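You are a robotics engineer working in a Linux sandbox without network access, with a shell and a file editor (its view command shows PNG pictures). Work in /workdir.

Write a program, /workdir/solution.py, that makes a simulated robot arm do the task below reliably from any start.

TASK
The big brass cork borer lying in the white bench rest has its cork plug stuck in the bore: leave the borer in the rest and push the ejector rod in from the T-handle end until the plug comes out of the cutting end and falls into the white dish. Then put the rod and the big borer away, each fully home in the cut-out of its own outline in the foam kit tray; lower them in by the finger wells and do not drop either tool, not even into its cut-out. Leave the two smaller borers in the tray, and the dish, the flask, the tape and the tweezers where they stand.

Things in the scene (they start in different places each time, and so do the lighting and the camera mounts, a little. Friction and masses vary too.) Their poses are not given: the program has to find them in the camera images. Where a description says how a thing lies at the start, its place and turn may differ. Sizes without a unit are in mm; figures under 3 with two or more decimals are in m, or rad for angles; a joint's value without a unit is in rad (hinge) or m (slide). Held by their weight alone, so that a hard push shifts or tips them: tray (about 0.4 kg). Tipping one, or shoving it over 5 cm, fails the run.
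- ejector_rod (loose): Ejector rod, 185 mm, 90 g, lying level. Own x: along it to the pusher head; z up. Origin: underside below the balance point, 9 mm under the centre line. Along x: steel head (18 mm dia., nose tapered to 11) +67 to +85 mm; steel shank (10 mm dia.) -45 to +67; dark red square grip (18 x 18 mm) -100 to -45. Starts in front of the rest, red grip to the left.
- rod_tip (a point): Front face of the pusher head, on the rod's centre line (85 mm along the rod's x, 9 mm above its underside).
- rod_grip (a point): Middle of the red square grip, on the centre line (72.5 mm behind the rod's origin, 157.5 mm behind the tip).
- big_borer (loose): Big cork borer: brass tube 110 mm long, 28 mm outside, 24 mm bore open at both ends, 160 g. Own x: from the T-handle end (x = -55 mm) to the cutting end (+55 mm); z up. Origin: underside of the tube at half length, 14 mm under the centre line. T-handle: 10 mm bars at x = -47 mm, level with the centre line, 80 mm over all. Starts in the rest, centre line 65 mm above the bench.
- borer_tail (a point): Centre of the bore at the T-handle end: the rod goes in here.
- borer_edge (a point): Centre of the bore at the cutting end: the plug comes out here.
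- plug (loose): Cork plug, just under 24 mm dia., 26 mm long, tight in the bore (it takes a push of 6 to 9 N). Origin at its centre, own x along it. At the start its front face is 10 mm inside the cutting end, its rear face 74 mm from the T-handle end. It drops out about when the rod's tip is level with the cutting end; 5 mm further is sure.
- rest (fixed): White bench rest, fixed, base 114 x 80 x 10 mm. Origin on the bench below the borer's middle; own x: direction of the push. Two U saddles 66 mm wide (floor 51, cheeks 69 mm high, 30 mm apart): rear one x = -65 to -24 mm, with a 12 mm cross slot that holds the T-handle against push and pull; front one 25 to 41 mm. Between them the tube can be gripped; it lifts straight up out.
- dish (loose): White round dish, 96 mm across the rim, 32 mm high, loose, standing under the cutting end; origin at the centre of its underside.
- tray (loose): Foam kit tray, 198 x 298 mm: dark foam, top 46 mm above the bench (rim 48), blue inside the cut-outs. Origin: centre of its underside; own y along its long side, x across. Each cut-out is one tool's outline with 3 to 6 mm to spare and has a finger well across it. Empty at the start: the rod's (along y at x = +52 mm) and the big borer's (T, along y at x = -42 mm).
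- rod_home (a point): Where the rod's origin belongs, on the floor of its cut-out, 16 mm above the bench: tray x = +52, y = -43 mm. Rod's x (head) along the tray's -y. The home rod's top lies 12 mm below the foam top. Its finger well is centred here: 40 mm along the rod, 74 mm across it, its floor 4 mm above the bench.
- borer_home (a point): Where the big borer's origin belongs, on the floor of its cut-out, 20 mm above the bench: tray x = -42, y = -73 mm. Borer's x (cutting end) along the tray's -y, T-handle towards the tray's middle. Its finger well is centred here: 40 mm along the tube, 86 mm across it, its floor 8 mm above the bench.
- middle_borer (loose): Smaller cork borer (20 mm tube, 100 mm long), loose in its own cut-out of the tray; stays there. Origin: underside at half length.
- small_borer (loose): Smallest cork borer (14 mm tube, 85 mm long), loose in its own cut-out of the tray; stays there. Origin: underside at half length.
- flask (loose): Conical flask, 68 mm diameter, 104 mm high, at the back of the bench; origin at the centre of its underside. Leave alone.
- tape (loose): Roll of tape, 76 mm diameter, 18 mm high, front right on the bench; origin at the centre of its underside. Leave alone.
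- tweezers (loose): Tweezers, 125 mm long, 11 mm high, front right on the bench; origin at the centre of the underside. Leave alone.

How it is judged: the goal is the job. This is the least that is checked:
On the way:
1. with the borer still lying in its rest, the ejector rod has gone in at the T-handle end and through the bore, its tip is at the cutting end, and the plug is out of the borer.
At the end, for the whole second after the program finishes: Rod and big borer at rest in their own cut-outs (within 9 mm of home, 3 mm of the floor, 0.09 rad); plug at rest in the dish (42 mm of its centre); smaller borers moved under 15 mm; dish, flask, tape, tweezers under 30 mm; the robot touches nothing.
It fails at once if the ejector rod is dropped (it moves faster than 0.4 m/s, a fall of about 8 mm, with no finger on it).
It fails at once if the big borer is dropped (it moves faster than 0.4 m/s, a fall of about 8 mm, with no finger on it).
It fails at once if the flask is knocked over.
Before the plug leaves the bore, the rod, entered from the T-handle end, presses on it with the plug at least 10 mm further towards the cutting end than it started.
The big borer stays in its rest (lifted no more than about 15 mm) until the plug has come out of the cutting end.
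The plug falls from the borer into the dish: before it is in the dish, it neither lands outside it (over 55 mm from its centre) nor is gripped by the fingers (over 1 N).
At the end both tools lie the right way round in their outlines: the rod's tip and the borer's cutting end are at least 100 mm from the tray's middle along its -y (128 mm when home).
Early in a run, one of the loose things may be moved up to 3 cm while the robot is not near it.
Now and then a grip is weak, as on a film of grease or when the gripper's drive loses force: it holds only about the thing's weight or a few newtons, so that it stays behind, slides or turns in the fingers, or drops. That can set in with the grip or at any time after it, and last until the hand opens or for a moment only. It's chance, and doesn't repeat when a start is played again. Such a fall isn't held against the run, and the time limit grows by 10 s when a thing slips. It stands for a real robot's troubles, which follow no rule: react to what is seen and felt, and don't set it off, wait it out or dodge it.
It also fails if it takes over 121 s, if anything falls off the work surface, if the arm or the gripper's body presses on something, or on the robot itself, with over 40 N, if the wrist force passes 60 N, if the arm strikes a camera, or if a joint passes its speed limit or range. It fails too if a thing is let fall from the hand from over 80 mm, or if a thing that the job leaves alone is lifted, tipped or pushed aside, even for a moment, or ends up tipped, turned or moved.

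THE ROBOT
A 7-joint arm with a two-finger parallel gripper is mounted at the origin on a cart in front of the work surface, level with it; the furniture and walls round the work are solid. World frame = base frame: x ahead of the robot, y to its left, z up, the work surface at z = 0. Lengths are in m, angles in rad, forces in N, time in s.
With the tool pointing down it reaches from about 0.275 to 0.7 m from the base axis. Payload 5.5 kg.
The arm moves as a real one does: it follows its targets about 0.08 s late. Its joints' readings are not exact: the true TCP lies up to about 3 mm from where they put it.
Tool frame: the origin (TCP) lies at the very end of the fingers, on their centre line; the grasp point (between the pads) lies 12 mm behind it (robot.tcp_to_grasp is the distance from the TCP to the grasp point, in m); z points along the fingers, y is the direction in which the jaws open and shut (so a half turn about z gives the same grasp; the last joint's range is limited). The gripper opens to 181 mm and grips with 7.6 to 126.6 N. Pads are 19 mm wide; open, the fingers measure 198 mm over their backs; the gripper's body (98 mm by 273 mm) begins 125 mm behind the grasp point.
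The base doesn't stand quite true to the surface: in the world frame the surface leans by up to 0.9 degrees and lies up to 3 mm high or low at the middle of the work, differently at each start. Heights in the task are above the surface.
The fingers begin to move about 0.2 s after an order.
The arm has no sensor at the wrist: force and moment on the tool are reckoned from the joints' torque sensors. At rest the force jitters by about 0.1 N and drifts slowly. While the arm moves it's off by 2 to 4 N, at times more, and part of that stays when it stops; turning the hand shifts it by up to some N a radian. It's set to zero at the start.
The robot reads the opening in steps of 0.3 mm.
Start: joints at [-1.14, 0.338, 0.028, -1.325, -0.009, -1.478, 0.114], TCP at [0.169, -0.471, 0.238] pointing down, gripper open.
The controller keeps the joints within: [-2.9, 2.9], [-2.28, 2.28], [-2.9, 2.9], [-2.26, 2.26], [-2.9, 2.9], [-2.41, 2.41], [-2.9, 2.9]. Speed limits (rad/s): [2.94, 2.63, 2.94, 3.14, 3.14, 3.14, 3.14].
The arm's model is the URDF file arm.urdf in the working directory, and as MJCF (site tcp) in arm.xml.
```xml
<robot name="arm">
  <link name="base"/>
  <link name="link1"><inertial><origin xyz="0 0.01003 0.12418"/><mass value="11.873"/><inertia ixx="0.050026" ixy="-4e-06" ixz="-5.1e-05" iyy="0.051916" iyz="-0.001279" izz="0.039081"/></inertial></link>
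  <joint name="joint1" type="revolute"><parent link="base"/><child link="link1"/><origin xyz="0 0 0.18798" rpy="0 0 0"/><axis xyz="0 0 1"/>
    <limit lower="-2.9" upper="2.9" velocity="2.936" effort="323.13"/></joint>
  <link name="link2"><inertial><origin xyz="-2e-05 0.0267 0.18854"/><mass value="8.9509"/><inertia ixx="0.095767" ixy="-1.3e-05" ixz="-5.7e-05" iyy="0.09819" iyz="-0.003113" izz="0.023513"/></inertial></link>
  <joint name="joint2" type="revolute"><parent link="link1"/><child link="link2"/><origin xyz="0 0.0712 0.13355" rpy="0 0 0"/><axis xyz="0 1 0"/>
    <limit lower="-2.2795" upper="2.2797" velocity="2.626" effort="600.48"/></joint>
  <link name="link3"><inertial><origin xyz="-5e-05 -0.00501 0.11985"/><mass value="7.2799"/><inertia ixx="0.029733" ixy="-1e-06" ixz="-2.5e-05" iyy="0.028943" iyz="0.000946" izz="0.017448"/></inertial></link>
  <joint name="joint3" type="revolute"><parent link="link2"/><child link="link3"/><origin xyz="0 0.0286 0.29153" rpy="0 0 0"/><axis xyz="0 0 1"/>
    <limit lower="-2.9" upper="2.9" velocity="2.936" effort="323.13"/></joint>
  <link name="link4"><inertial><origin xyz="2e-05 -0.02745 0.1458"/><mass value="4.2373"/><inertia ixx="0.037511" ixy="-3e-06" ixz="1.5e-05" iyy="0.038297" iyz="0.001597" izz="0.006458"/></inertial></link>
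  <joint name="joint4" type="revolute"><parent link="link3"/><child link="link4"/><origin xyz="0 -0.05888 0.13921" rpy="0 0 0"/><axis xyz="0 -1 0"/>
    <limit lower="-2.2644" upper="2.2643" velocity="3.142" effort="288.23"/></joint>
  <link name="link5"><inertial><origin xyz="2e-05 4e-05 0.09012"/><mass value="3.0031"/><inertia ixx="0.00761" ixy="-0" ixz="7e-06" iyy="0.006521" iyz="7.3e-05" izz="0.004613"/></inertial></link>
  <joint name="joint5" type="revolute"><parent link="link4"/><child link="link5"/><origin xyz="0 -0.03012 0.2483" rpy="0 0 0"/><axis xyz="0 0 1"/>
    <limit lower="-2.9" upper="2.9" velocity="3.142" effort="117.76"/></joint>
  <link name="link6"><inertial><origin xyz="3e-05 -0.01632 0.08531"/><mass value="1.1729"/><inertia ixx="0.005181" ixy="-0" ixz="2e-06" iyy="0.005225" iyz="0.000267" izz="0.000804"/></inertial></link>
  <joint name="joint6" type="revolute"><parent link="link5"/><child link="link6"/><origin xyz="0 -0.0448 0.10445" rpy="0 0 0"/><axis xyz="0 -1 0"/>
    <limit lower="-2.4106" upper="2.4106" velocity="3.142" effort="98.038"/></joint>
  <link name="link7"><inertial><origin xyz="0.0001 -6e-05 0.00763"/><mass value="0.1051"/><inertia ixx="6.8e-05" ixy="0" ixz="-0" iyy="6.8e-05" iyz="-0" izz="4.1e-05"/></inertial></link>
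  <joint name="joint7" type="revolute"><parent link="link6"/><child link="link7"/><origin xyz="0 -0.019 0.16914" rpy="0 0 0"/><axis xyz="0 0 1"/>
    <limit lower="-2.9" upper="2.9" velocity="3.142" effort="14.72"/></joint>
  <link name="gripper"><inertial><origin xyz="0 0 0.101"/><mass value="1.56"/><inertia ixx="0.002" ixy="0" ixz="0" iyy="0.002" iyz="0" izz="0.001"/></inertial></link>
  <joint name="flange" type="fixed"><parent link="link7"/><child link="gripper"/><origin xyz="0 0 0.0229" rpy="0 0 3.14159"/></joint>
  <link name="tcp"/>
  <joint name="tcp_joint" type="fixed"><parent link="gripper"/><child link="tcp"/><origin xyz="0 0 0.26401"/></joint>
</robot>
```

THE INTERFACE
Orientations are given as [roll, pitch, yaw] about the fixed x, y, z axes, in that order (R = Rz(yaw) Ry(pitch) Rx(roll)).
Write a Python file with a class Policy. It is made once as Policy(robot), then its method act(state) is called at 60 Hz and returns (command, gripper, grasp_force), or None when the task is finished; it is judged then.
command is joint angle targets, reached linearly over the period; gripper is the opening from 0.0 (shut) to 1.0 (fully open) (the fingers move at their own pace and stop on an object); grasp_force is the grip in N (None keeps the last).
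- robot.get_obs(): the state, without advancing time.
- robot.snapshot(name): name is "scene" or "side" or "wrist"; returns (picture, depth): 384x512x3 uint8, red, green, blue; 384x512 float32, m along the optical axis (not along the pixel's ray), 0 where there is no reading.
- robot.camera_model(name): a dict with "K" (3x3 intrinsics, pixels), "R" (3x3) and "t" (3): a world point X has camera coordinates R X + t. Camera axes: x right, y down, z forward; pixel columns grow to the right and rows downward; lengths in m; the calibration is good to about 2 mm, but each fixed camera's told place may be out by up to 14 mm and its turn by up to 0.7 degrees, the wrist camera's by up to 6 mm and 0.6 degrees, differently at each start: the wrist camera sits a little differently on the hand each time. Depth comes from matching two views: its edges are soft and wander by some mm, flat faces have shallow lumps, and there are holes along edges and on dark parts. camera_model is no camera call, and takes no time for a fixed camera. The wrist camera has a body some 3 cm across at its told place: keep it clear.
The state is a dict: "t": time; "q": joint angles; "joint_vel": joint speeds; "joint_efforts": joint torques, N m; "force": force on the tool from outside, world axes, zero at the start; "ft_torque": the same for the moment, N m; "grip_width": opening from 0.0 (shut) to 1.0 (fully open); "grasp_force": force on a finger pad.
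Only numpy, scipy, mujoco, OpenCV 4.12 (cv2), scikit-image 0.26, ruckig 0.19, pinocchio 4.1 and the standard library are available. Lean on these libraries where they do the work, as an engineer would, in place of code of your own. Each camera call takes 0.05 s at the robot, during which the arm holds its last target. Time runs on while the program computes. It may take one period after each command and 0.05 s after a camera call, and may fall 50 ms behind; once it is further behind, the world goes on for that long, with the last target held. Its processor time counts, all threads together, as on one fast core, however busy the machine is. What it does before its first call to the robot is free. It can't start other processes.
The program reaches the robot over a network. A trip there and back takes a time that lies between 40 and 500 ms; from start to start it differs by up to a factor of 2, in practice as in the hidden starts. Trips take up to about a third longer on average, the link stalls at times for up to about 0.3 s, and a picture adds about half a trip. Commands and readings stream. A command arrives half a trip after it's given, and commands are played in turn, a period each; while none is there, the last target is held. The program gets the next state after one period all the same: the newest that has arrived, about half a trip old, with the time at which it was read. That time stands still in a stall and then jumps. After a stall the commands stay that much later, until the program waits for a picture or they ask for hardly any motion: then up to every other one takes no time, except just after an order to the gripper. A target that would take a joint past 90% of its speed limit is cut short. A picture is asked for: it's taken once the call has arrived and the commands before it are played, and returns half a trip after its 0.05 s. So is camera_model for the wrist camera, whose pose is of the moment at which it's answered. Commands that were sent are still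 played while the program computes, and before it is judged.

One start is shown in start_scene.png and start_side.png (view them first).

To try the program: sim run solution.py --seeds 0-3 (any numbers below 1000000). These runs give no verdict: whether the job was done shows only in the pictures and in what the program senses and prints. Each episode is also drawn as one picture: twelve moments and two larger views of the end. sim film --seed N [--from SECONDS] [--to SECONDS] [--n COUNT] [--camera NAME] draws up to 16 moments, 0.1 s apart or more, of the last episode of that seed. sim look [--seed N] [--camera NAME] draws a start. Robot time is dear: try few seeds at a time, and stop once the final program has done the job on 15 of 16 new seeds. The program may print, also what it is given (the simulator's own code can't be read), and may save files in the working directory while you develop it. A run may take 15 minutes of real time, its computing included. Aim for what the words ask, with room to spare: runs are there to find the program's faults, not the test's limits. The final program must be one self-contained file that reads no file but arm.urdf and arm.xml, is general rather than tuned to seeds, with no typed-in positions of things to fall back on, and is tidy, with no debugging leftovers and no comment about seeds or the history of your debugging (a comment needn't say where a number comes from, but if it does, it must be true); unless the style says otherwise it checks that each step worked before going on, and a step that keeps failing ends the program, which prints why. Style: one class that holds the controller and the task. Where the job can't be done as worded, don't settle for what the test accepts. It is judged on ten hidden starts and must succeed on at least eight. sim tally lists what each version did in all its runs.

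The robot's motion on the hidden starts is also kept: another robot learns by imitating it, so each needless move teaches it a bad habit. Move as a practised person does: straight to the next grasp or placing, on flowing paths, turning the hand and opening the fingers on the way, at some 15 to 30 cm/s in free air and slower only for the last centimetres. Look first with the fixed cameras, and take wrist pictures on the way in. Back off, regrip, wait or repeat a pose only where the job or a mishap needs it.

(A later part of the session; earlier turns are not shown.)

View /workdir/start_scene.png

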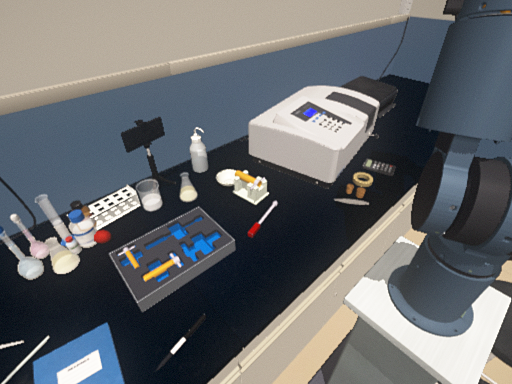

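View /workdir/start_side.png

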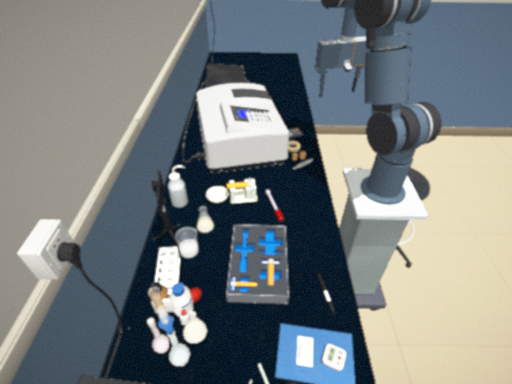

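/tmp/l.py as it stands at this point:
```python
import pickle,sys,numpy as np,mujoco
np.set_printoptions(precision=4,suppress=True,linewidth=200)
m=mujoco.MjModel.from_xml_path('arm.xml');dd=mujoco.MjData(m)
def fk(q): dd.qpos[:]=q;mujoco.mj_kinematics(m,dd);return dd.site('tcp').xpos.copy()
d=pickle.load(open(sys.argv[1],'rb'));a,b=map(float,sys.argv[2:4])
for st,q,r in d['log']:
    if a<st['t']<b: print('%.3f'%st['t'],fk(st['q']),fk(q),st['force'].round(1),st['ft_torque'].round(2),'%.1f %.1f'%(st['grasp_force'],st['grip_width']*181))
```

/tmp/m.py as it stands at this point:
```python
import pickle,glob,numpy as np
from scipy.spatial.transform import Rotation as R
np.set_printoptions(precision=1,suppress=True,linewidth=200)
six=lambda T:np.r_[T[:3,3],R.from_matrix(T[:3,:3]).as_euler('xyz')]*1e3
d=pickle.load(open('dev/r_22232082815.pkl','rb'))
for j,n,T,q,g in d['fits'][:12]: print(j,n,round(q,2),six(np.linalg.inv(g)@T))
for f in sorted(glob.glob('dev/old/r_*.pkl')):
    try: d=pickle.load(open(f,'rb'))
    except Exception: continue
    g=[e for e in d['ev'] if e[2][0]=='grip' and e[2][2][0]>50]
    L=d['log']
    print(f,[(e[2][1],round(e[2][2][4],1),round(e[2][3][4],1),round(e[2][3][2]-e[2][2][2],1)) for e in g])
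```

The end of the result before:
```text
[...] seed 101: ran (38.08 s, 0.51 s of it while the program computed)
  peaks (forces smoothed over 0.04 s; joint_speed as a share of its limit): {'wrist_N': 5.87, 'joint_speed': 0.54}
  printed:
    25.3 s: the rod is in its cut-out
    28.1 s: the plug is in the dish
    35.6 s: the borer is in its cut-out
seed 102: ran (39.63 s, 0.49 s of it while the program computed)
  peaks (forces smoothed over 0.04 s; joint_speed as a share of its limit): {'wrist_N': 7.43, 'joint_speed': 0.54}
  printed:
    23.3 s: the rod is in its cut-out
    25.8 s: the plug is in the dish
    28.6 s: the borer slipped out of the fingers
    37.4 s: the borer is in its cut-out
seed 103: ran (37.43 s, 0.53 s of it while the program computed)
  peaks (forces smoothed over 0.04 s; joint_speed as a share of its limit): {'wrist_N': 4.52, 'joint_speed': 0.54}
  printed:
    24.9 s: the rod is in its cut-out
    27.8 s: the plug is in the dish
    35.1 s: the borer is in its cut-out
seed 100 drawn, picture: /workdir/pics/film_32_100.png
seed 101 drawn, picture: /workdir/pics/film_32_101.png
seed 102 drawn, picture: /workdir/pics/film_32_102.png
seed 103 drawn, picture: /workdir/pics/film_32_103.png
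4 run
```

```bash
cd /workdir && sim film --seed 100 --from 27.5 --to 33.5 --n 16 --camera wrist; sim film --seed 100 --from 28 --to 30 --n 12 --camera scene
```

View /workdir/pics/film_32_100.png

```text
picture: /workdir/pics/part_3_100.png
picture: /workdir/pics/part_4_100.png
```

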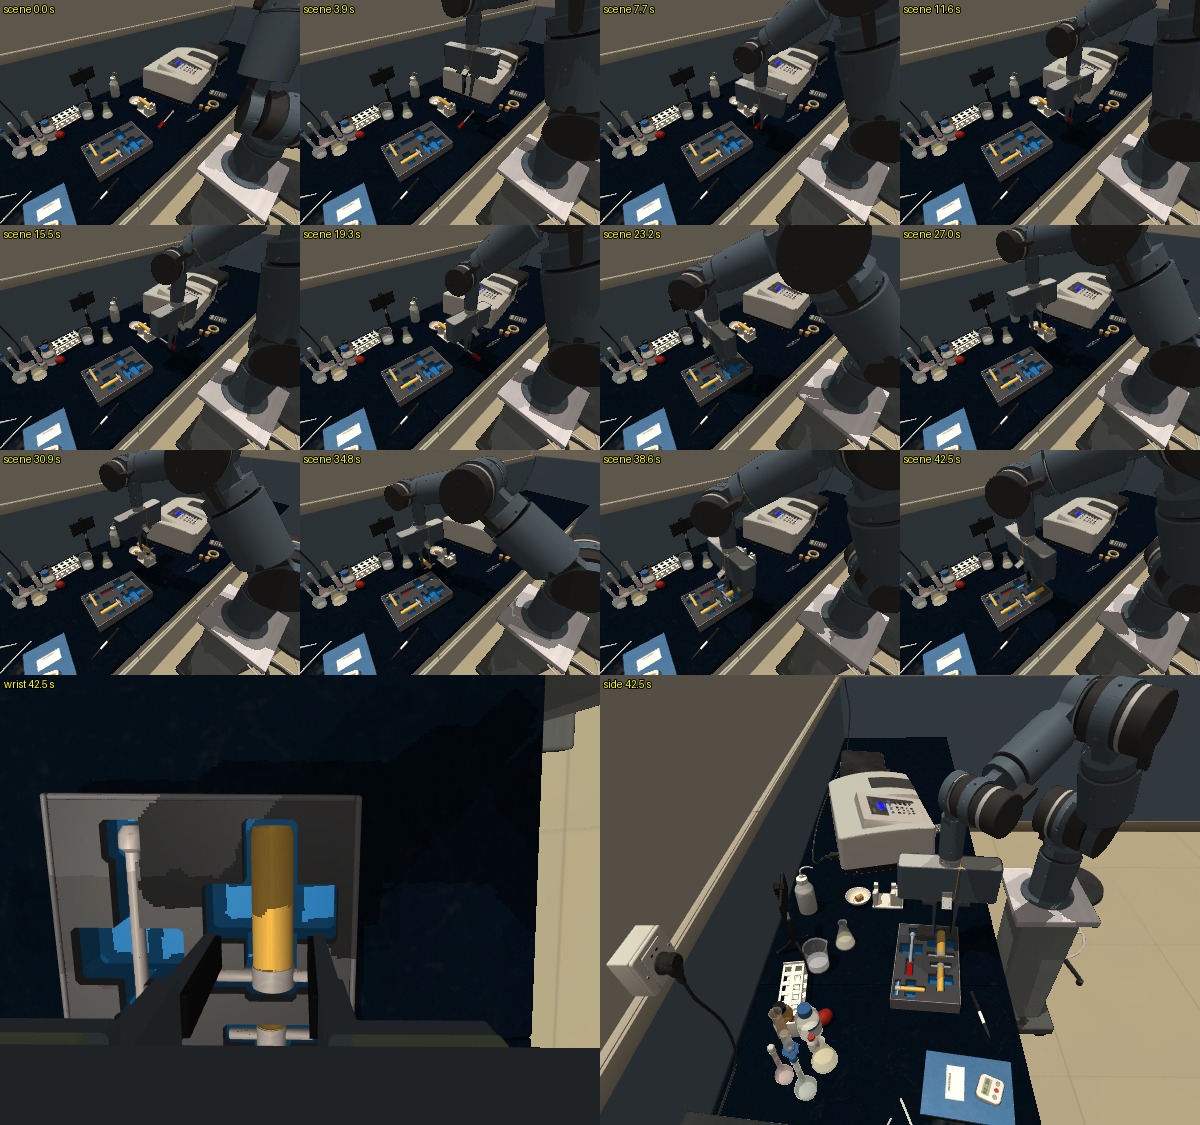

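View /workdir/pics/part_3_100.png

View /workdir/pics/part_4_100.png

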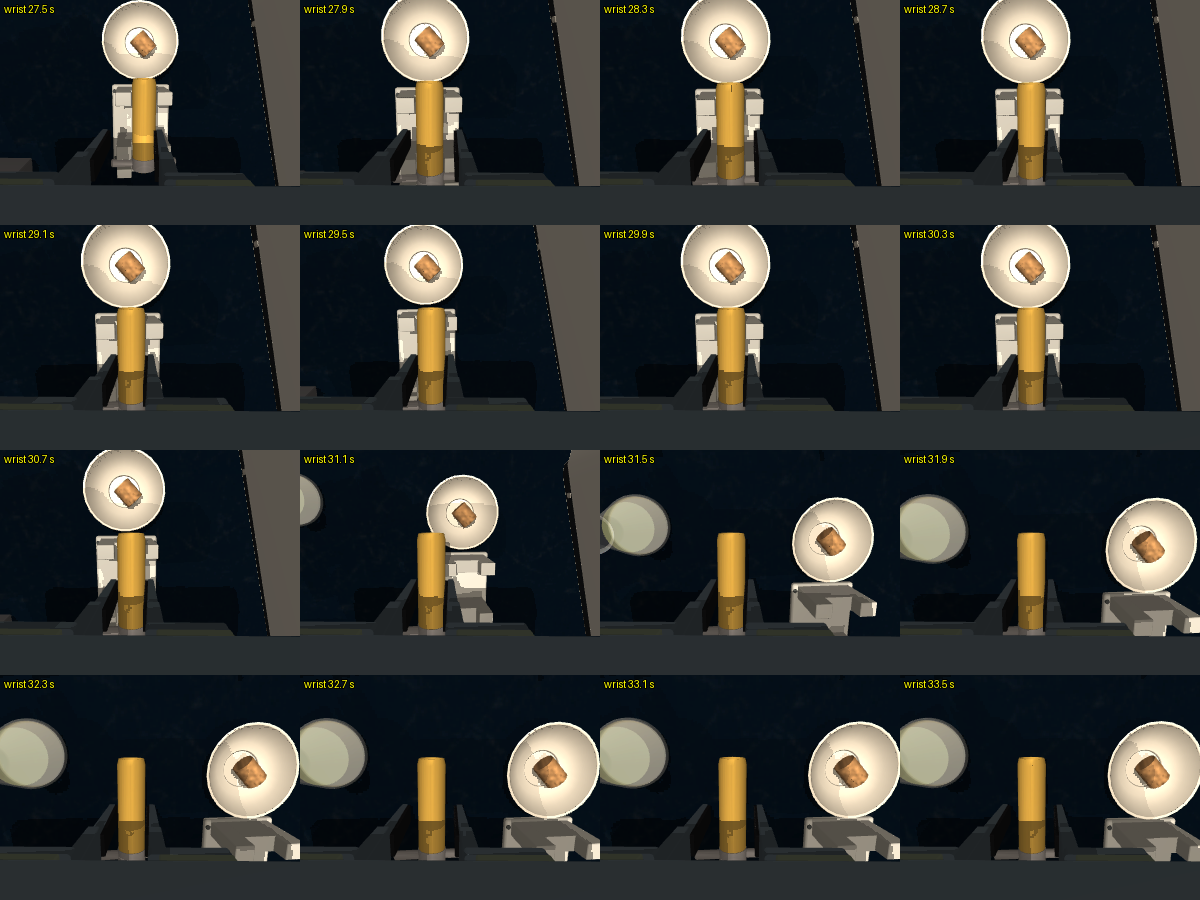

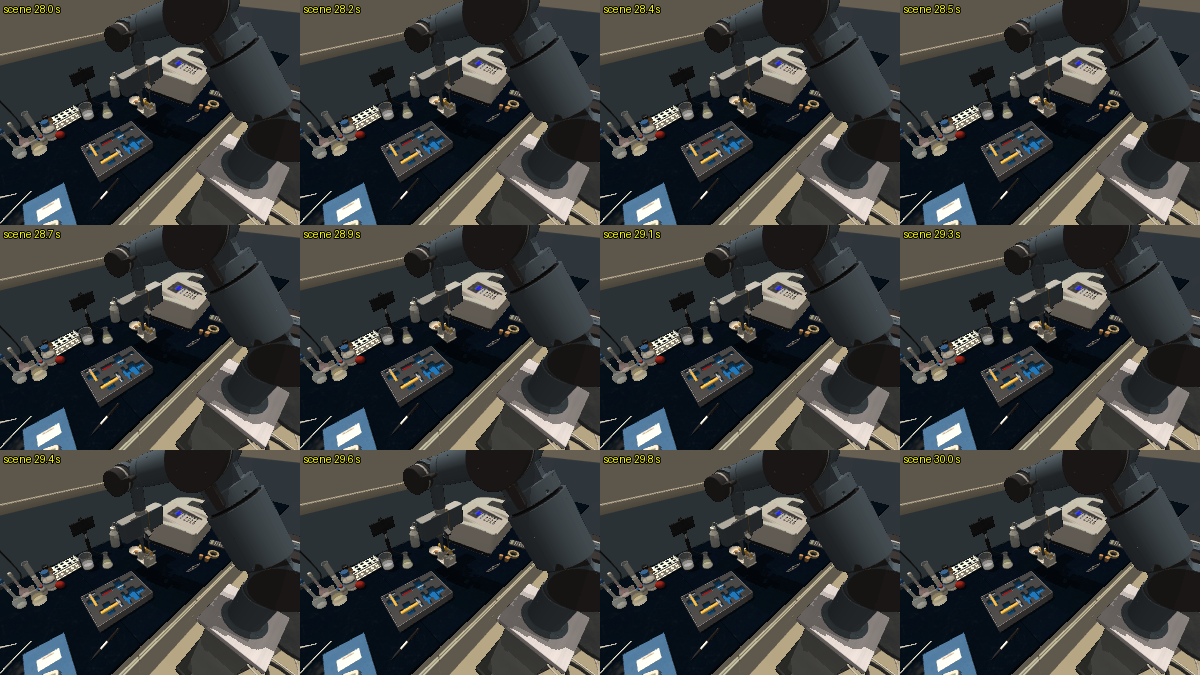

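```bash
cd /workdir && python dev/mk.py && sim run dev/run.py --seeds 100 && python dev/show.py && ls dev/r_*
```

```text
seed 100: ran (36.6 s, 1.23 s of it while the program computed)
  peaks (forces smoothed over 0.04 s; joint_speed as a share of its limit): {'wrist_N': 4.49, 'joint_speed': 0.54}
  printed:
    dev/r_22283879548.pkl
    4.8 locate rod [  466.8    15.8     7.7    -0.1     8.8 -1341.8] [0.99, 0.99]
    4.8 locate borer [625.8  56.5  61.5   6.7  18.1 -31.7] [0.49, 0.53, 0.97]
    6.6 locate rod [  477.7    34.      7.5    -0.      4.5 -1340. ] [0.37, 0.96]
    8.3 pick rod True w 17.8 F 18.4 roll 0.00
    10.5 grip True [71.5  0.   5.8  0.  -0.1  0. ] [71.7  0.4  5.5 -0.   3.   0.2] 0.92
    13.9 slide True 71.5 [0.94, 0.93]
    13.9 push True 117.8 lean 0.00
    17.1 locate rod [431.9  61.8   8.3  -0.9  11.4 -34.8] [0.91]
    18.9 pick rod True w 9.6 F 9.8 roll -0.00
    21.7 tray [481.4 369.7  -2.5  -1.9  16.4 -75.7] [0.94]
    21.7 grip True [-0.6 -0.   5.6 -1.4  1.3  0. ] [-0.7 -0.   5.7 -1.4  4.2 -0.1] 0.75
    24.1 locate rod [  530.5   323.2    22.3   -16.4    -1.4 -1645.9] [0.9]
    24.1 tray [481.8 370.   -1.9  -1.7  15.6 -75.8] [0.92]
    24.1 home rod True [ 0.1 -0.3 -0.1 -0.8  0.3  0.7]
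    24.1 s: the rod is in its cut-out
    26.9 locate borer [627.1  55.7  61.7  -1.6  12.7 -42.3] [0.99, 0.53, 0.99, 0.0, 0.0]
    26.9 s: the plug is in the dish
    29.0 pick borer True w 28.1 F 16.0 roll -0.12
    31.8 tray [480.7 370.5  -1.9   0.3  18.2 -77.7] [0.78]
    31.8 grip True [  5.   -0.   10.2 118.    0.4   0. ] [  4.6   0.1  10.3 118.   -0.5   0.1] 0.89
    34.2 locate borer [  433.9   300.5    32.7   -18.2     2.  -1644.6] [0.92]
    34.2 tray [481.5 370.   -2.1  -1.5  15.4 -78.2] [0.73, 0.73]
    34.2 home borer True [ 0.1 -0.6  0.  -2.8  3.4  4.4]
    34.2 s: the borer is in its cut-out
    35.0 END
seed 100 drawn, picture: /workdir/pics/film_33_100.png
1 run
dev/r_22283879548.pkl
```

```bash
cd /workdir && python /tmp/l.py dev/r_22283879548.pkl 28.7 29.9; cat > /tmp/m.py <<'E'
import pickle,glob,numpy as np,mujoco
np.set_printoptions(precision=1,suppress=True,linewidth=200)
m=mujoco.MjModel.from_xml_path('arm.xml');dd=mujoco.MjData(m)
def fk(q): dd.qpos[:]=q;mujoco.mj_kinematics(m,dd);return dd.site('tcp').xpos.copy()
for f in sorted(glob.glob('dev/old/r_*.pkl')+glob.glob('dev/r_*.pkl')):
    try: d=pickle.load(open(f,'rb'))
    except Exception: continue
    L=d['log']
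    for e in d['ev']:
        if e[2][0]=='pick' and e[2][2]:
            i=e[0];F=np.array([l[0]['force'] for l in L[i-6:i+50]]);P=np.array([fk(l[0]['q']) for l in L[i:i+50]]);P=(P-P[0])*1e3
            D=F-F[0];k=np.linalg.norm(D,axis=1).argmax();low=P[:,2]<10
            print(f[-16:],e[2][1],e[2][3][-5:],'z0 %.3f'%fk(L[i][1])[2],'maxdF',D[k],k-6,'dev min',P[low].min(0),'max',P[low].max(0)[:2])
E
python /tmp/m.py
```

```text
28.717 [0.6219 0.0553 0.0516] [0.622  0.0548 0.0518] [2.5 2.7 1.9] [ 0.27 -0.1   0.03] 0.0 45.9
28.733 [0.6219 0.0553 0.0515] [0.622  0.0548 0.0518] [2.6 2.6 1.6] [ 0.28 -0.1   0.02] 0.0 45.9
28.767 [0.6219 0.0553 0.0515] [0.622  0.0548 0.0518] [2.4 2.8 1.8] [ 0.27 -0.1   0.01] 0.0 45.9
28.783 [0.6219 0.0552 0.0515] [0.622  0.0548 0.0518] [2.6 2.8 2. ] [ 0.28 -0.11  0.03] 0.0 45.9
28.792 [0.6219 0.0552 0.0515] [0.622  0.0548 0.0518] [2.4 2.8 1.9] [ 0.27 -0.11  0.03] 0.0 45.9
28.800 [0.6219 0.0553 0.0515] [0.622  0.0548 0.0518] [2.4 2.8 1.6] [ 0.28 -0.1   0.03] 0.0 45.9
28.817 [0.6219 0.0553 0.0515] [0.622  0.0548 0.0518] [2.6 2.7 2. ] [ 0.27 -0.1   0.03] 0.0 45.9
28.833 [0.6219 0.0553 0.0515] [0.622  0.0548 0.0518] [2.3 2.6 1.8] [ 0.27 -0.11  0.02] 0.0 45.9
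28.867 [0.6219 0.0553 0.0515] [0.622  0.0548 0.0518] [2.5 2.9 1.9] [ 0.28 -0.11  0.03] 0.0 45.6
28.883 [0.6219 0.0553 0.0515] [0.622  0.0548 0.0518] [2.4 2.5 1.7] [ 0.26 -0.1   0.02] 0.0 44.5
28.892 [0.6219 0.0553 0.0515] [0.622  0.0548 0.0518] [2.6 2.7 1.8] [ 0.28 -0.1   0.02] 0.0 43.4
28.908 [0.6219 0.0553 0.0515] [0.622  0.0548 0.0518] [2.4 2.7 1.8] [ 0.27 -0.1   0.02] 0.0 41.3
28.925 [0.6219 0.0553 0.0515] [0.622  0.0548 0.0518] [2.5 2.7 1.8] [ 0.28 -0.11  0.02] 0.0 38.5
28.942 [0.6219 0.0553 0.0515] [0.622  0.0548 0.0518] [2.6 2.6 1.7] [ 0.27 -0.1   0.02] 0.0 35.8
28.958 [0.6219 0.0553 0.0515] [0.622  0.0548 0.0518] [2.4 2.9 1.8] [ 0.27 -0.1   0.03] 0.0 32.5
28.975 [0.6219 0.0552 0.0515] [0.622  0.0548 0.0518] [2.6 3.  1.6] [-0.04 -0.11  0.02] 1.1 30.1
28.992 [0.6219 0.0552 0.0515] [0.622  0.0548 0.0518] [2.  4.9 1.6] [0.93 0.   0.01] 6.7 28.1
29.008 [0.6219 0.0552 0.0515] [0.622  0.0548 0.0518] [2.4 3.  3.1] [ 0.2  -0.13  0.02] 16.0 28.1
29.025 [0.622  0.0552 0.0515] [0.622  0.0548 0.0518] [2.4 3.3 2.8] [ 0.43 -0.06  0.  ] 16.0 28.1
29.042 [0.622  0.0552 0.0515] [0.622  0.0548 0.0519] [2.4 3.7 3. ] [ 0.44 -0.06 -0.  ] 16.0 28.1
29.058 [0.622  0.0552 0.0515] [0.622  0.0548 0.0519] [2.3 4.  2.6] [ 0.5  -0.04 -0.  ] 16.0 28.1
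29.075 [0.622  0.0551 0.0515] [0.622  0.0548 0.0519] [2.3 3.8 3. ] [ 0.45 -0.05 -0.  ] 16.0 28.1
29.092 [0.622  0.0551 0.0515] [0.622  0.0548 0.052 ] [2.  3.8 3.2] [ 0.48 -0.03 -0.01] 16.0 28.1
29.100 [0.622  0.0551 0.0515] [0.622  0.0548 0.0521] [2.1 4.2 3. ] [ 0.49 -0.04 -0.01] 16.0 28.1
29.117 [0.622  0.0551 0.0515] [0.622  0.0548 0.0523] [2.4 4.  2.8] [ 0.49 -0.04 -0.01] 16.0 28.1
29.133 [0.622  0.0551 0.0515] [0.622  0.0548 0.0526] [2.3 4.1 2.7] [ 0.49 -0.04 -0.  ] 16.0 28.1
29.150 [0.622  0.0551 0.0515] [0.622  0.0548 0.0529] [2.5 4.1 2.9] [ 0.49 -0.04 -0.01] 16.0 28.1
29.175 [0.622  0.055  0.0515] [0.622  0.0548 0.0534] [2.1 4.  2.8] [ 0.5  -0.02 -0.02] 16.0 28.1
29.192 [0.622  0.055  0.0515] [0.622  0.0548 0.0539] [2.1 4.2 2.9] [ 0.5  -0.03 -0.01] 16.0 28.1
29.217 [0.622  0.055  0.0515] [0.622  0.0548 0.0544] [2.2 4.2 2.7] [ 0.51 -0.02 -0.02] 16.0 28.1
29.233 [0.622  0.055  0.0515] [0.622  0.0548 0.0551] [2.1 4.2 2.9] [ 0.5  -0.02 -0.02] 16.0 28.1
29.250 [0.622  0.055  0.0515] [0.622  0.0548 0.0559] [2.2 4.  2.8] [ 0.51 -0.02 -0.02] 16.0 28.1
29.267 [0.622  0.055  0.0515] [0.622  0.0548 0.0568] [2.1 4.3 2.7] [ 0.51 -0.02 -0.02] 16.0 28.1
29.283 [0.622  0.055  0.0515] [0.622  0.0548 0.0578] [2.1 4.  2.9] [ 0.52 -0.02 -0.02] 16.0 28.1
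29.300 [0.622  0.055  0.0515] [0.622  0.0548 0.0589] [2.2 4.1 2.9] [ 0.52 -0.01 -0.02] 16.0 28.1
29.308 [0.622  0.055  0.0515] [0.622  0.0548 0.0602] [2.  4.4 2.8] [ 0.52 -0.02 -0.02] 16.0 28.1
29.325 [0.622  0.055  0.0515] [0.622  0.0548 0.0615] [2.  4.3 2.8] [ 0.51 -0.02 -0.02] 16.0 28.1
29.342 [0.622  0.055  0.0515] [0.622  0.0548 0.063 ] [2.2 4.2 2.7] [ 0.52 -0.02 -0.02] 16.0 28.1
29.358 [0.622  0.055  0.0515] [0.622  0.0548 0.0645] [2.1 4.5 2.7] [ 0.52 -0.02 -0.02] 16.0 28.1
29.375 [0.622  0.055  0.0515] [0.622  0.0548 0.0662] [2.4 4.4 2.7] [ 0.52 -0.02 -0.02] 16.0 28.1
29.392 [0.622  0.055  0.0515] [0.622  0.0548 0.068 ] [2.2 4.2 2.9] [ 0.51 -0.02 -0.02] 16.0 28.1
29.408 [0.622  0.055  0.0515] [0.622  0.0548 0.0698] [2.  4.2 2.7] [ 0.52 -0.02 -0.02] 16.0 28.1
29.425 [0.622  0.055  0.0515] [0.622  0.0548 0.0717] [2.3 4.2 2.7] [ 0.51 -0.02 -0.01] 16.0 28.1
29.442 [0.622  0.055  0.0515] [0.622  0.0548 0.0737] [2.2 4.3 2.8] [ 0.52 -0.02 -0.01] 16.0 28.1
29.458 [0.622  0.055  0.0515] [0.622  0.0548 0.0757] [2.2 4.3 2.6] [ 0.54 -0.06 -0.01] 16.0 28.1
29.483 [0.6218 0.0549 0.0516] [0.622  0.0548 0.0778] [3.8 3.5 1.4] [ 0.39 -0.33  0.05] 16.0 28.1
29.500 [0.6215 0.0549 0.0516] [0.622  0.0548 0.0799] [4.1 3.4 0.6] [ 0.38 -0.34  0.06] 16.0 28.1
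29.517 [0.6211 0.0548 0.0516] [0.622  0.0548 0.082 ] [ 2.6  3.3 -1.5] [ 0.43 -0.12  0.02] 16.0 28.1
29.517 [0.6211 0.0548 0.0516] [0.6219 0.0549 0.0841] [ 2.6  3.3 -1.5] [ 0.43 -0.12  0.02] 16.0 28.1
29.525 [0.621  0.0547 0.0517] [0.6218 0.0551 0.0862] [ 2.4  3.2 -1.7] [ 0.43 -0.13  0.03] 16.0 28.1
29.542 [0.6206 0.0546 0.0518] [0.6215 0.0555 0.0882] [ 2.7  3.3 -1.4] [ 0.39 -0.11  0.03] 16.0 28.1
29.558 [0.6204 0.0545 0.0521] [0.6211 0.0561 0.0901] [ 3.   3.2 -2.2] [ 0.42 -0.15  0.05] 16.0 28.1
29.583 [0.6202 0.0544 0.0527] [0.6205 0.0569 0.0919] [ 2.6  3.6 -2.7] [ 0.46 -0.14  0.03] 16.0 28.1
29.600 [0.6201 0.0544 0.0533] [0.6196 0.058  0.0935] [ 2.6  3.  -2.1] [ 0.41 -0.11  0.04] 16.0 28.1
29.617 [0.6202 0.0544 0.054 ] [0.6185 0.0595 0.0948] [ 2.7  2.9 -2.4] [ 0.41 -0.13  0.02] 16.0 28.1
29.633 [0.6204 0.0544 0.0549] [0.6172 0.0613 0.0959] [ 3.6  3.  -2.8] [ 0.43 -0.2   0.06] 16.0 28.1
29.650 [0.6206 0.0544 0.056 ] [0.6156 0.0635 0.0968] [ 2.9  2.5 -3.3] [ 0.43 -0.19  0.05] 16.0 28.1
29.667 [0.6208 0.0544 0.0572] [0.6138 0.0659 0.0974] [ 2.2  2.8 -3.6] [ 0.46 -0.17  0.01] 16.0 28.1
29.692 [0.6212 0.0544 0.0593] [0.6118 0.0687 0.0978] [ 2.5  3.3 -3.8] [ 0.5  -0.2   0.01] 16.0 28.1
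29.708 [0.6214 0.0544 0.0608] [0.6096 0.0717 0.098 ] [ 2.5  3.8 -3.5] [ 0.49 -0.18  0.01] 16.0 28.1
29.725 [0.6216 0.0544 0.0626] [0.6072 0.0749 0.098 ] [ 1.8  3.4 -2.9] [ 0.46 -0.14 -0.02] 16.0 28.1
29.725 [0.6216 0.0544 0.0626] [0.6046 0.0783 0.0979] [ 1.8  3.4 -2.9] [ 0.46 -0.14 -0.02] 16.0 28.1
29.725 [0.6216 0.0544 0.0626] [0.602  0.0818 0.0977] [ 1.8  3.4 -2.9] [ 0.46 -0.14 -0.02] 16.0 28.1
29.742 [0.6218 0.0544 0.0644] [0.5994 0.0853 0.0974] [ 2.1  3.9 -3.2] [ 0.5  -0.14 -0.03] 16.0 28.1
29.758 [0.622  0.0544 0.0664] [0.5967 0.0889 0.0972] [ 2.8  3.5 -3.2] [ 0.48 -0.19  0.02] 16.0 28.1
29.775 [0.6222 0.0544 0.0684] [0.594  0.0925 0.0969] [ 3.4  2.7 -3.1] [ 0.44 -0.21  0.05] 16.0 28.1
29.825 [0.6227 0.0545 0.075 ] [0.5913 0.0961 0.0966] [ 3.3  2.6 -2.3] [ 0.39 -0.22  0.06] 16.0 28.1
29.842 [0.6228 0.0547 0.0772] [0.5886 0.0997 0.0963] [ 3.3  3.6 -2.9] [ 0.5  -0.2   0.04] 16.0 28.1
29.858 [0.6229 0.0548 0.0795] [0.5859 0.1033 0.096 ] [ 3.4  3.2 -2.1] [ 0.48 -0.21  0.04] 16.0 28.1
29.875 [0.623  0.0549 0.0818] [0.5832 0.1069 0.0957] [ 3.8  1.5 -3.1] [ 0.38 -0.28  0.08] 16.0 28.1
29.883 [0.623 0.055 0.083] [0.5805 0.1106 0.0954] [ 3.7  1.9 -2.5] [ 0.36 -0.27  0.08] 16.0 28.1
29.892 [0.623  0.055  0.0841] [0.5778 0.1142 0.0952] [ 4.2  2.6 -2.9] [ 0.41 -0.32  0.08] 16.0 28.1
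d/r_21980996.pkl rod  0.00 z0 0.005 maxdF [ 4.9  1.6 -1.2] 42 dev min [-1.2 -0.3 -0. ] max [0.6 0.5]
d/r_21980996.pkl rod -0.00 z0 0.004 maxdF [ 0.4  1.5 -2.6] 49 dev min [0. 0. 0.] max [0.7 0.2]
d/r_21980996.pkl borer -0.18 z0 0.054 maxdF [ 1.4  0.5 -4.9] 41 dev min [-1.  -0.5 -0. ] max [1.4 0.3]
d/r_22020620.pkl rod  0.00 z0 0.002 maxdF [ 6.  -1.1 -1.2] 47 dev min [-2.4 -0.6  0. ] max [0. 0.]
d/r_22020620.pkl rod  0.00 z0 0.002 maxdF [-1.   1.6 -3.5] 39 dev min [ 0.  -0.1 -0. ] max [1.9 0.6]
d/r_22020620.pkl borer  0.00 z0 0.054 maxdF [ 0.6  6.3 -3.6] 31 dev min [-2.  -0.2 -0. ] max [0.  0.1]
d/r_22020620.pkl borer  0.00 z0 0.055 maxdF [ 3.6  0.5 -4.8] 33 dev min [-2.1 -0.6 -0. ] max [0. 0.]
d/r_22020629.pkl rod  0.00 z0 0.005 maxdF [ 0.4  0.4 11.5] 21 dev min [-2.8 -0.6 -0.1] max [0. 0.]
d/r_22020629.pkl rod -0.00 z0 0.006 maxdF [ 2.2 -0.1 -2.1] 46 dev min [-0. -0. -0.] max [3.2 1.1]
d/r_22020629.pkl borer -0.00 z0 0.053 maxdF [ 6.2  2.5 -5.1] 35 dev min [-2.  -0.6 -0. ] max [0. 0.]
d/r_22020637.pkl rod  0.00 z0 0.004 maxdF [ 0.2  0.2 -6.5] 37 dev min [-1.6 -0.6 -0. ] max [0. 0.]
d/r_22020637.pkl rod  0.00 z0 0.005 maxdF [-0.7 -2.  -4.4] 38 dev min [-2.2 -0.7  0. ] max [1.5 0. ]
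d/r_22020637.pkl borer -0.24 z0 0.054 maxdF [ 1.1 -3.7 -4.5] 47 dev min [-1.8 -0.7 -0. ] max [0. 0.]
d/r_22079422.pkl rod -0.00 z0 0.004 maxdF [-1.8 -1.  -5.1] 37 dev min [-2.6 -0.5 -0. ] max [0. 0.]
d/r_22079422.pkl rod -0.00 z0 0.006 maxdF [-2.  -3.  -1.8] 49 dev min [-3.4 -0.6 -0. ] max [0. 0.]
d/r_22079422.pkl borer -0.24 z0 0.055 maxdF [ 0.4  4.6 -6.2] 36 dev min [-1.9 -0.6 -0. ] max [0. 0.]
d/r_22079422.pkl borer -0.24 z0 0.055 maxdF [ 8.1  0.4 -5.9] 40 dev min [-1.8 -1.1  0. ] max [0. 0.]
d/r_22079434.pkl rod  0.00 z0 0.005 maxdF [ 0.2 -2.1 -5.7] 35 dev min [-2.3 -0.4 -0. ] max [0.  0.5]
d/r_22079434.pkl rod -0.00 z0 0.006 maxdF [-3.1  0.5 -3.5] 39 dev min [-2.7 -0.9 -0. ] max [0. 0.]
d/r_22079434.pkl borer -0.00 z0 0.054 maxdF [ 1.8  1.2 -5.6] 34 dev min [-2.  -0.6  0. ] max [0. 0.]
_22108763002.pkl rod  0.00 z0 0.004 maxdF [ 1.2 -0.5 -6.2] 33 dev min [-2.2 -0.7 -0. ] max [0. 0.]
_22108763002.pkl rod -0.00 z0 0.004 maxdF [ 0.5 -1.1  6.2] 4 dev min [-4.2 -0.7 -0.1] max [0.  0.2]
_22108763002.pkl borer -0.18 z0 0.053 maxdF [ 1.4  1.1 -5.1] 49 dev min [-1.8 -0.6 -0. ] max [0. 0.]
_22108777223.pkl rod -0.00 z0 -0.001 maxdF [ 0.   1.5 -5. ] 41 dev min [-2.1 -1.  -0. ] max [0. 0.]
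_22108777223.pkl rod  0.00 z0 -0.002 maxdF [ 0.1 -0.9 -5.2] 42 dev min [-3.2 -0.8 -0. ] max [0. 0.]
_22108777223.pkl borer  0.00 z0 0.051 maxdF [-5.1 25.5  3.9] 0 dev min [-0.1  0.  -0. ] max [0.  0.4]
_22108777223.pkl borer  0.00 z0 0.050 maxdF [ 5.6  0.7 -5.7] 36 dev min [-1.2 -0.8 -0. ] max [0. 0.]
_22108848557.pkl rod -0.00 z0 0.001 maxdF [ 1.4  1.8 -6.6] 31 dev min [-1.8 -1.4 -0. ] max [0. 0.]
_22108848557.pkl rod  0.00 z0 0.002 maxdF [ 0.3 -0.8  2.7] 5 dev min [-3.  -1.2 -0. ] max [0. 0.]
_22108848557.pkl rod  0.00 z0 0.001 maxdF [ 2.6  1.7 -5.1] 34 dev min [-2.7 -0.8 -0. ] max [0. 0.]
_22108848557.pkl borer  0.00 z0 0.054 maxdF [ 5.4  1.3 -3.2] 33 dev min [-2.1 -0.5 -0. ] max [0. 0.]
_22108850335.pkl rod  0.00 z0 0.003 maxdF [-0.4  0.3 -4.9] 33 dev min [-1.7 -0.7 -0. ] max [0.1 0.1]
_22108850335.pkl rod -0.00 z0 0.002 maxdF [ 0.4 -0.7 -4.8] 41 dev min [-3.3 -0.7 -0. ] max [0. 0.]
_22108850335.pkl borer -0.24 z0 0.051 maxdF [-1.6  9.  -5.4] 34 dev min [-1.8 -0.7  0. ] max [0. 0.]
_22121662882.pkl rod -0.00 z0 0.003 maxdF [ 2.9  1.9 -4.5] 36 dev min [-2.3 -0.7 -0. ] max [0. 0.]
_22121662882.pkl rod  0.00 z0 0.002 maxdF [ 2.8  0.2 10.4] 16 dev min [-5.4 -1.1 -0.1] max [0. 0.]
_22121662882.pkl borer -0.24 z0 0.054 maxdF [-2.6 11.3 -1.8] 41 dev min [-1.9 -0.8 -0. ] max [0.1 0. ]
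_22121662882.pkl borer -0.24 z0 0.054 maxdF [ 4.2 -0.3 -6.4] 33 dev min [-1.2 -1.  -0. ] max [0. 0.]
_22122296858.pkl rod  0.00 z0 -0.001 maxdF [-0.7 -0.6 -7. ] 37 dev min [-2.3 -1.  -0. ] max [0. 0.]
_22122296858.pkl rod  0.00 z0 -0.002 maxdF [ 0.6 -0.9 -4.1] 47 dev min [-3.1 -1.  -0. ] max [0. 0.]
_22122296858.pkl borer  0.00 z0 0.049 maxdF [-0.   1.2 -3.9] 46 dev min [-2.  -0.5 -0. ] max [0. 0.]
_22148058753.pkl rod -0.00 z0 0.004 maxdF [ 3.5  2.2 -3.9] 41 dev min [-2.  -0.9 -0. ] max [0. 0.]
_22148058753.pkl rod -0.00 z0 0.038 maxdF [ 0.7 -1.  -3.8] 43 dev min [-2.8  0.  -0.6] max [0.  2.2]
_22148058753.pkl rod  0.00 z0 0.005 maxdF [-0.1  0.9 -5.1] 39 dev min [-3.1 -0.5 -0. ] max [0. 0.]
_22148058753.pkl rod -0.00 z0 0.048 maxdF [-0.3  2.  -3.9] 41 dev min [-2.3 -1.1 -0. ] max [0. 0.]
_22148058753.pkl rod -0.00 z0 0.003 maxdF [ 0.5 -2.  -3.3] 42 dev min [-1.9 -2.  -0. ] max [0. 0.]
_22148058753.pkl borer  0.00 z0 0.055 maxdF [ 5.1  0.8 -5. ] 34 dev min [-2.1 -0.3 -0. ] max [0.  0.2]
_22148058753.pkl borer  0.00 z0 0.050 maxdF [-1.  -0.2 -4.8] 45 dev min [-1.2 -0.8 -0. ] max [0.2 0.1]
_22178457349.pkl rod -0.00 z0 0.003 maxdF [ 0.7  1.3 -6.8] 32 dev min [-2.2 -1.1 -0. ] max [0. 0.]
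_22178457349.pkl rod -0.00 z0 0.001 maxdF [0.3 2.  6.5] 21 dev min [-3.4 -0.8 -0. ] max [0. 0.]
_22178457349.pkl rod  0.00 z0 0.034 maxdF [1.  1.1 1.8] 25 dev min [-1.6 -1.4 -0.5] max [0. 0.]
_22178457349.pkl rod  0.00 z0 0.002 maxdF [ 0.3  1.2 -4.6] 41 dev min [-3.2 -0.6 -0. ] max [0. 0.]
_22178457349.pkl rod -0.00 z0 0.033 maxdF [-1.  -0.2 -5. ] 40 dev min [-2.6 -0.3 -0. ] max [0.  0.2]
_22178457349.pkl borer -0.18 z0 0.054 maxdF [ 6.4  1.5 -3.8] 31 dev min [-1.7 -1.  -0. ] max [0. 0.]
_22178457349.pkl borer -0.00 z0 0.014 maxdF [ 0.3  0.9 -4.8] 41 dev min [-2.4 -0.7 -0. ] max [0.  0.1]
_22178457349.pkl borer  0.00 z0 0.006 maxdF [-0.   1.7 11. ] 21 dev min [-2.9 -3.9 -0.2] max [0. 0.]
_22178457349.pkl borer  0.00 z0 0.006 maxdF [-0.6 -0.4 -4.1] 47 dev min [-1.1 -1.6  0. ] max [0.2 0.1]
_22208931733.pkl rod -0.00 z0 0.002 maxdF [ 0.4  0.9 -4.8] 34 dev min [-2.1 -1.4 -0. ] max [0. 0.]
_22232082815.pkl rod -0.00 z0 0.002 maxdF [ 0.3  1.7 -4.3] 37 dev min [-2.1 -1.4 -0. ] max [0. 0.]
_22232082815.pkl rod  0.00 z0 0.001 maxdF [ 1.   1.9 -2.6] 34 dev min [-0.9 -0.5 -0. ] max [0. 0.]
_22232082815.pkl rod  0.00 z0 0.010 maxdF [-2.2 -0.9 -2.9] 46 dev min [-2.9 -1.1 -0.1] max [0. 0.]
_22232082815.pkl rod  0.00 z0 0.002 maxdF [-0.1  2.5 -4.3] 35 dev min [-2.4 -1.2 -0. ] max [0.1 0. ]
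_22232082815.pkl rod  0.00 z0 0.001 maxdF [-0.4  0.6 -5.1] 45 dev min [-2.8 -1.3 -0. ] max [0. 0.]
_22232082815.pkl borer  0.00 z0 0.055 maxdF [ 0.6  8.6 -3.9] 29 dev min [-2.1 -0.4 -0. ] max [0. 0.]
_22283879548.pkl rod  0.00 z0 0.002 maxdF [ 3.9  2.  -1.9] 44 dev min [-2.2 -0.7  0. ] max [0. 0.]
_22283879548.pkl rod -0.00 z0 0.003 maxdF [ 1.7  0.6 -3.6] 45 dev min [-3.3 -1.  -0. ] max [0. 0.]
_22283879548.pkl borer -0.12 z0 0.052 maxdF [ 0.1  0.6 -5.6] 41 dev min [-1.8 -0.9 -0. ] max [0. 0.]
```

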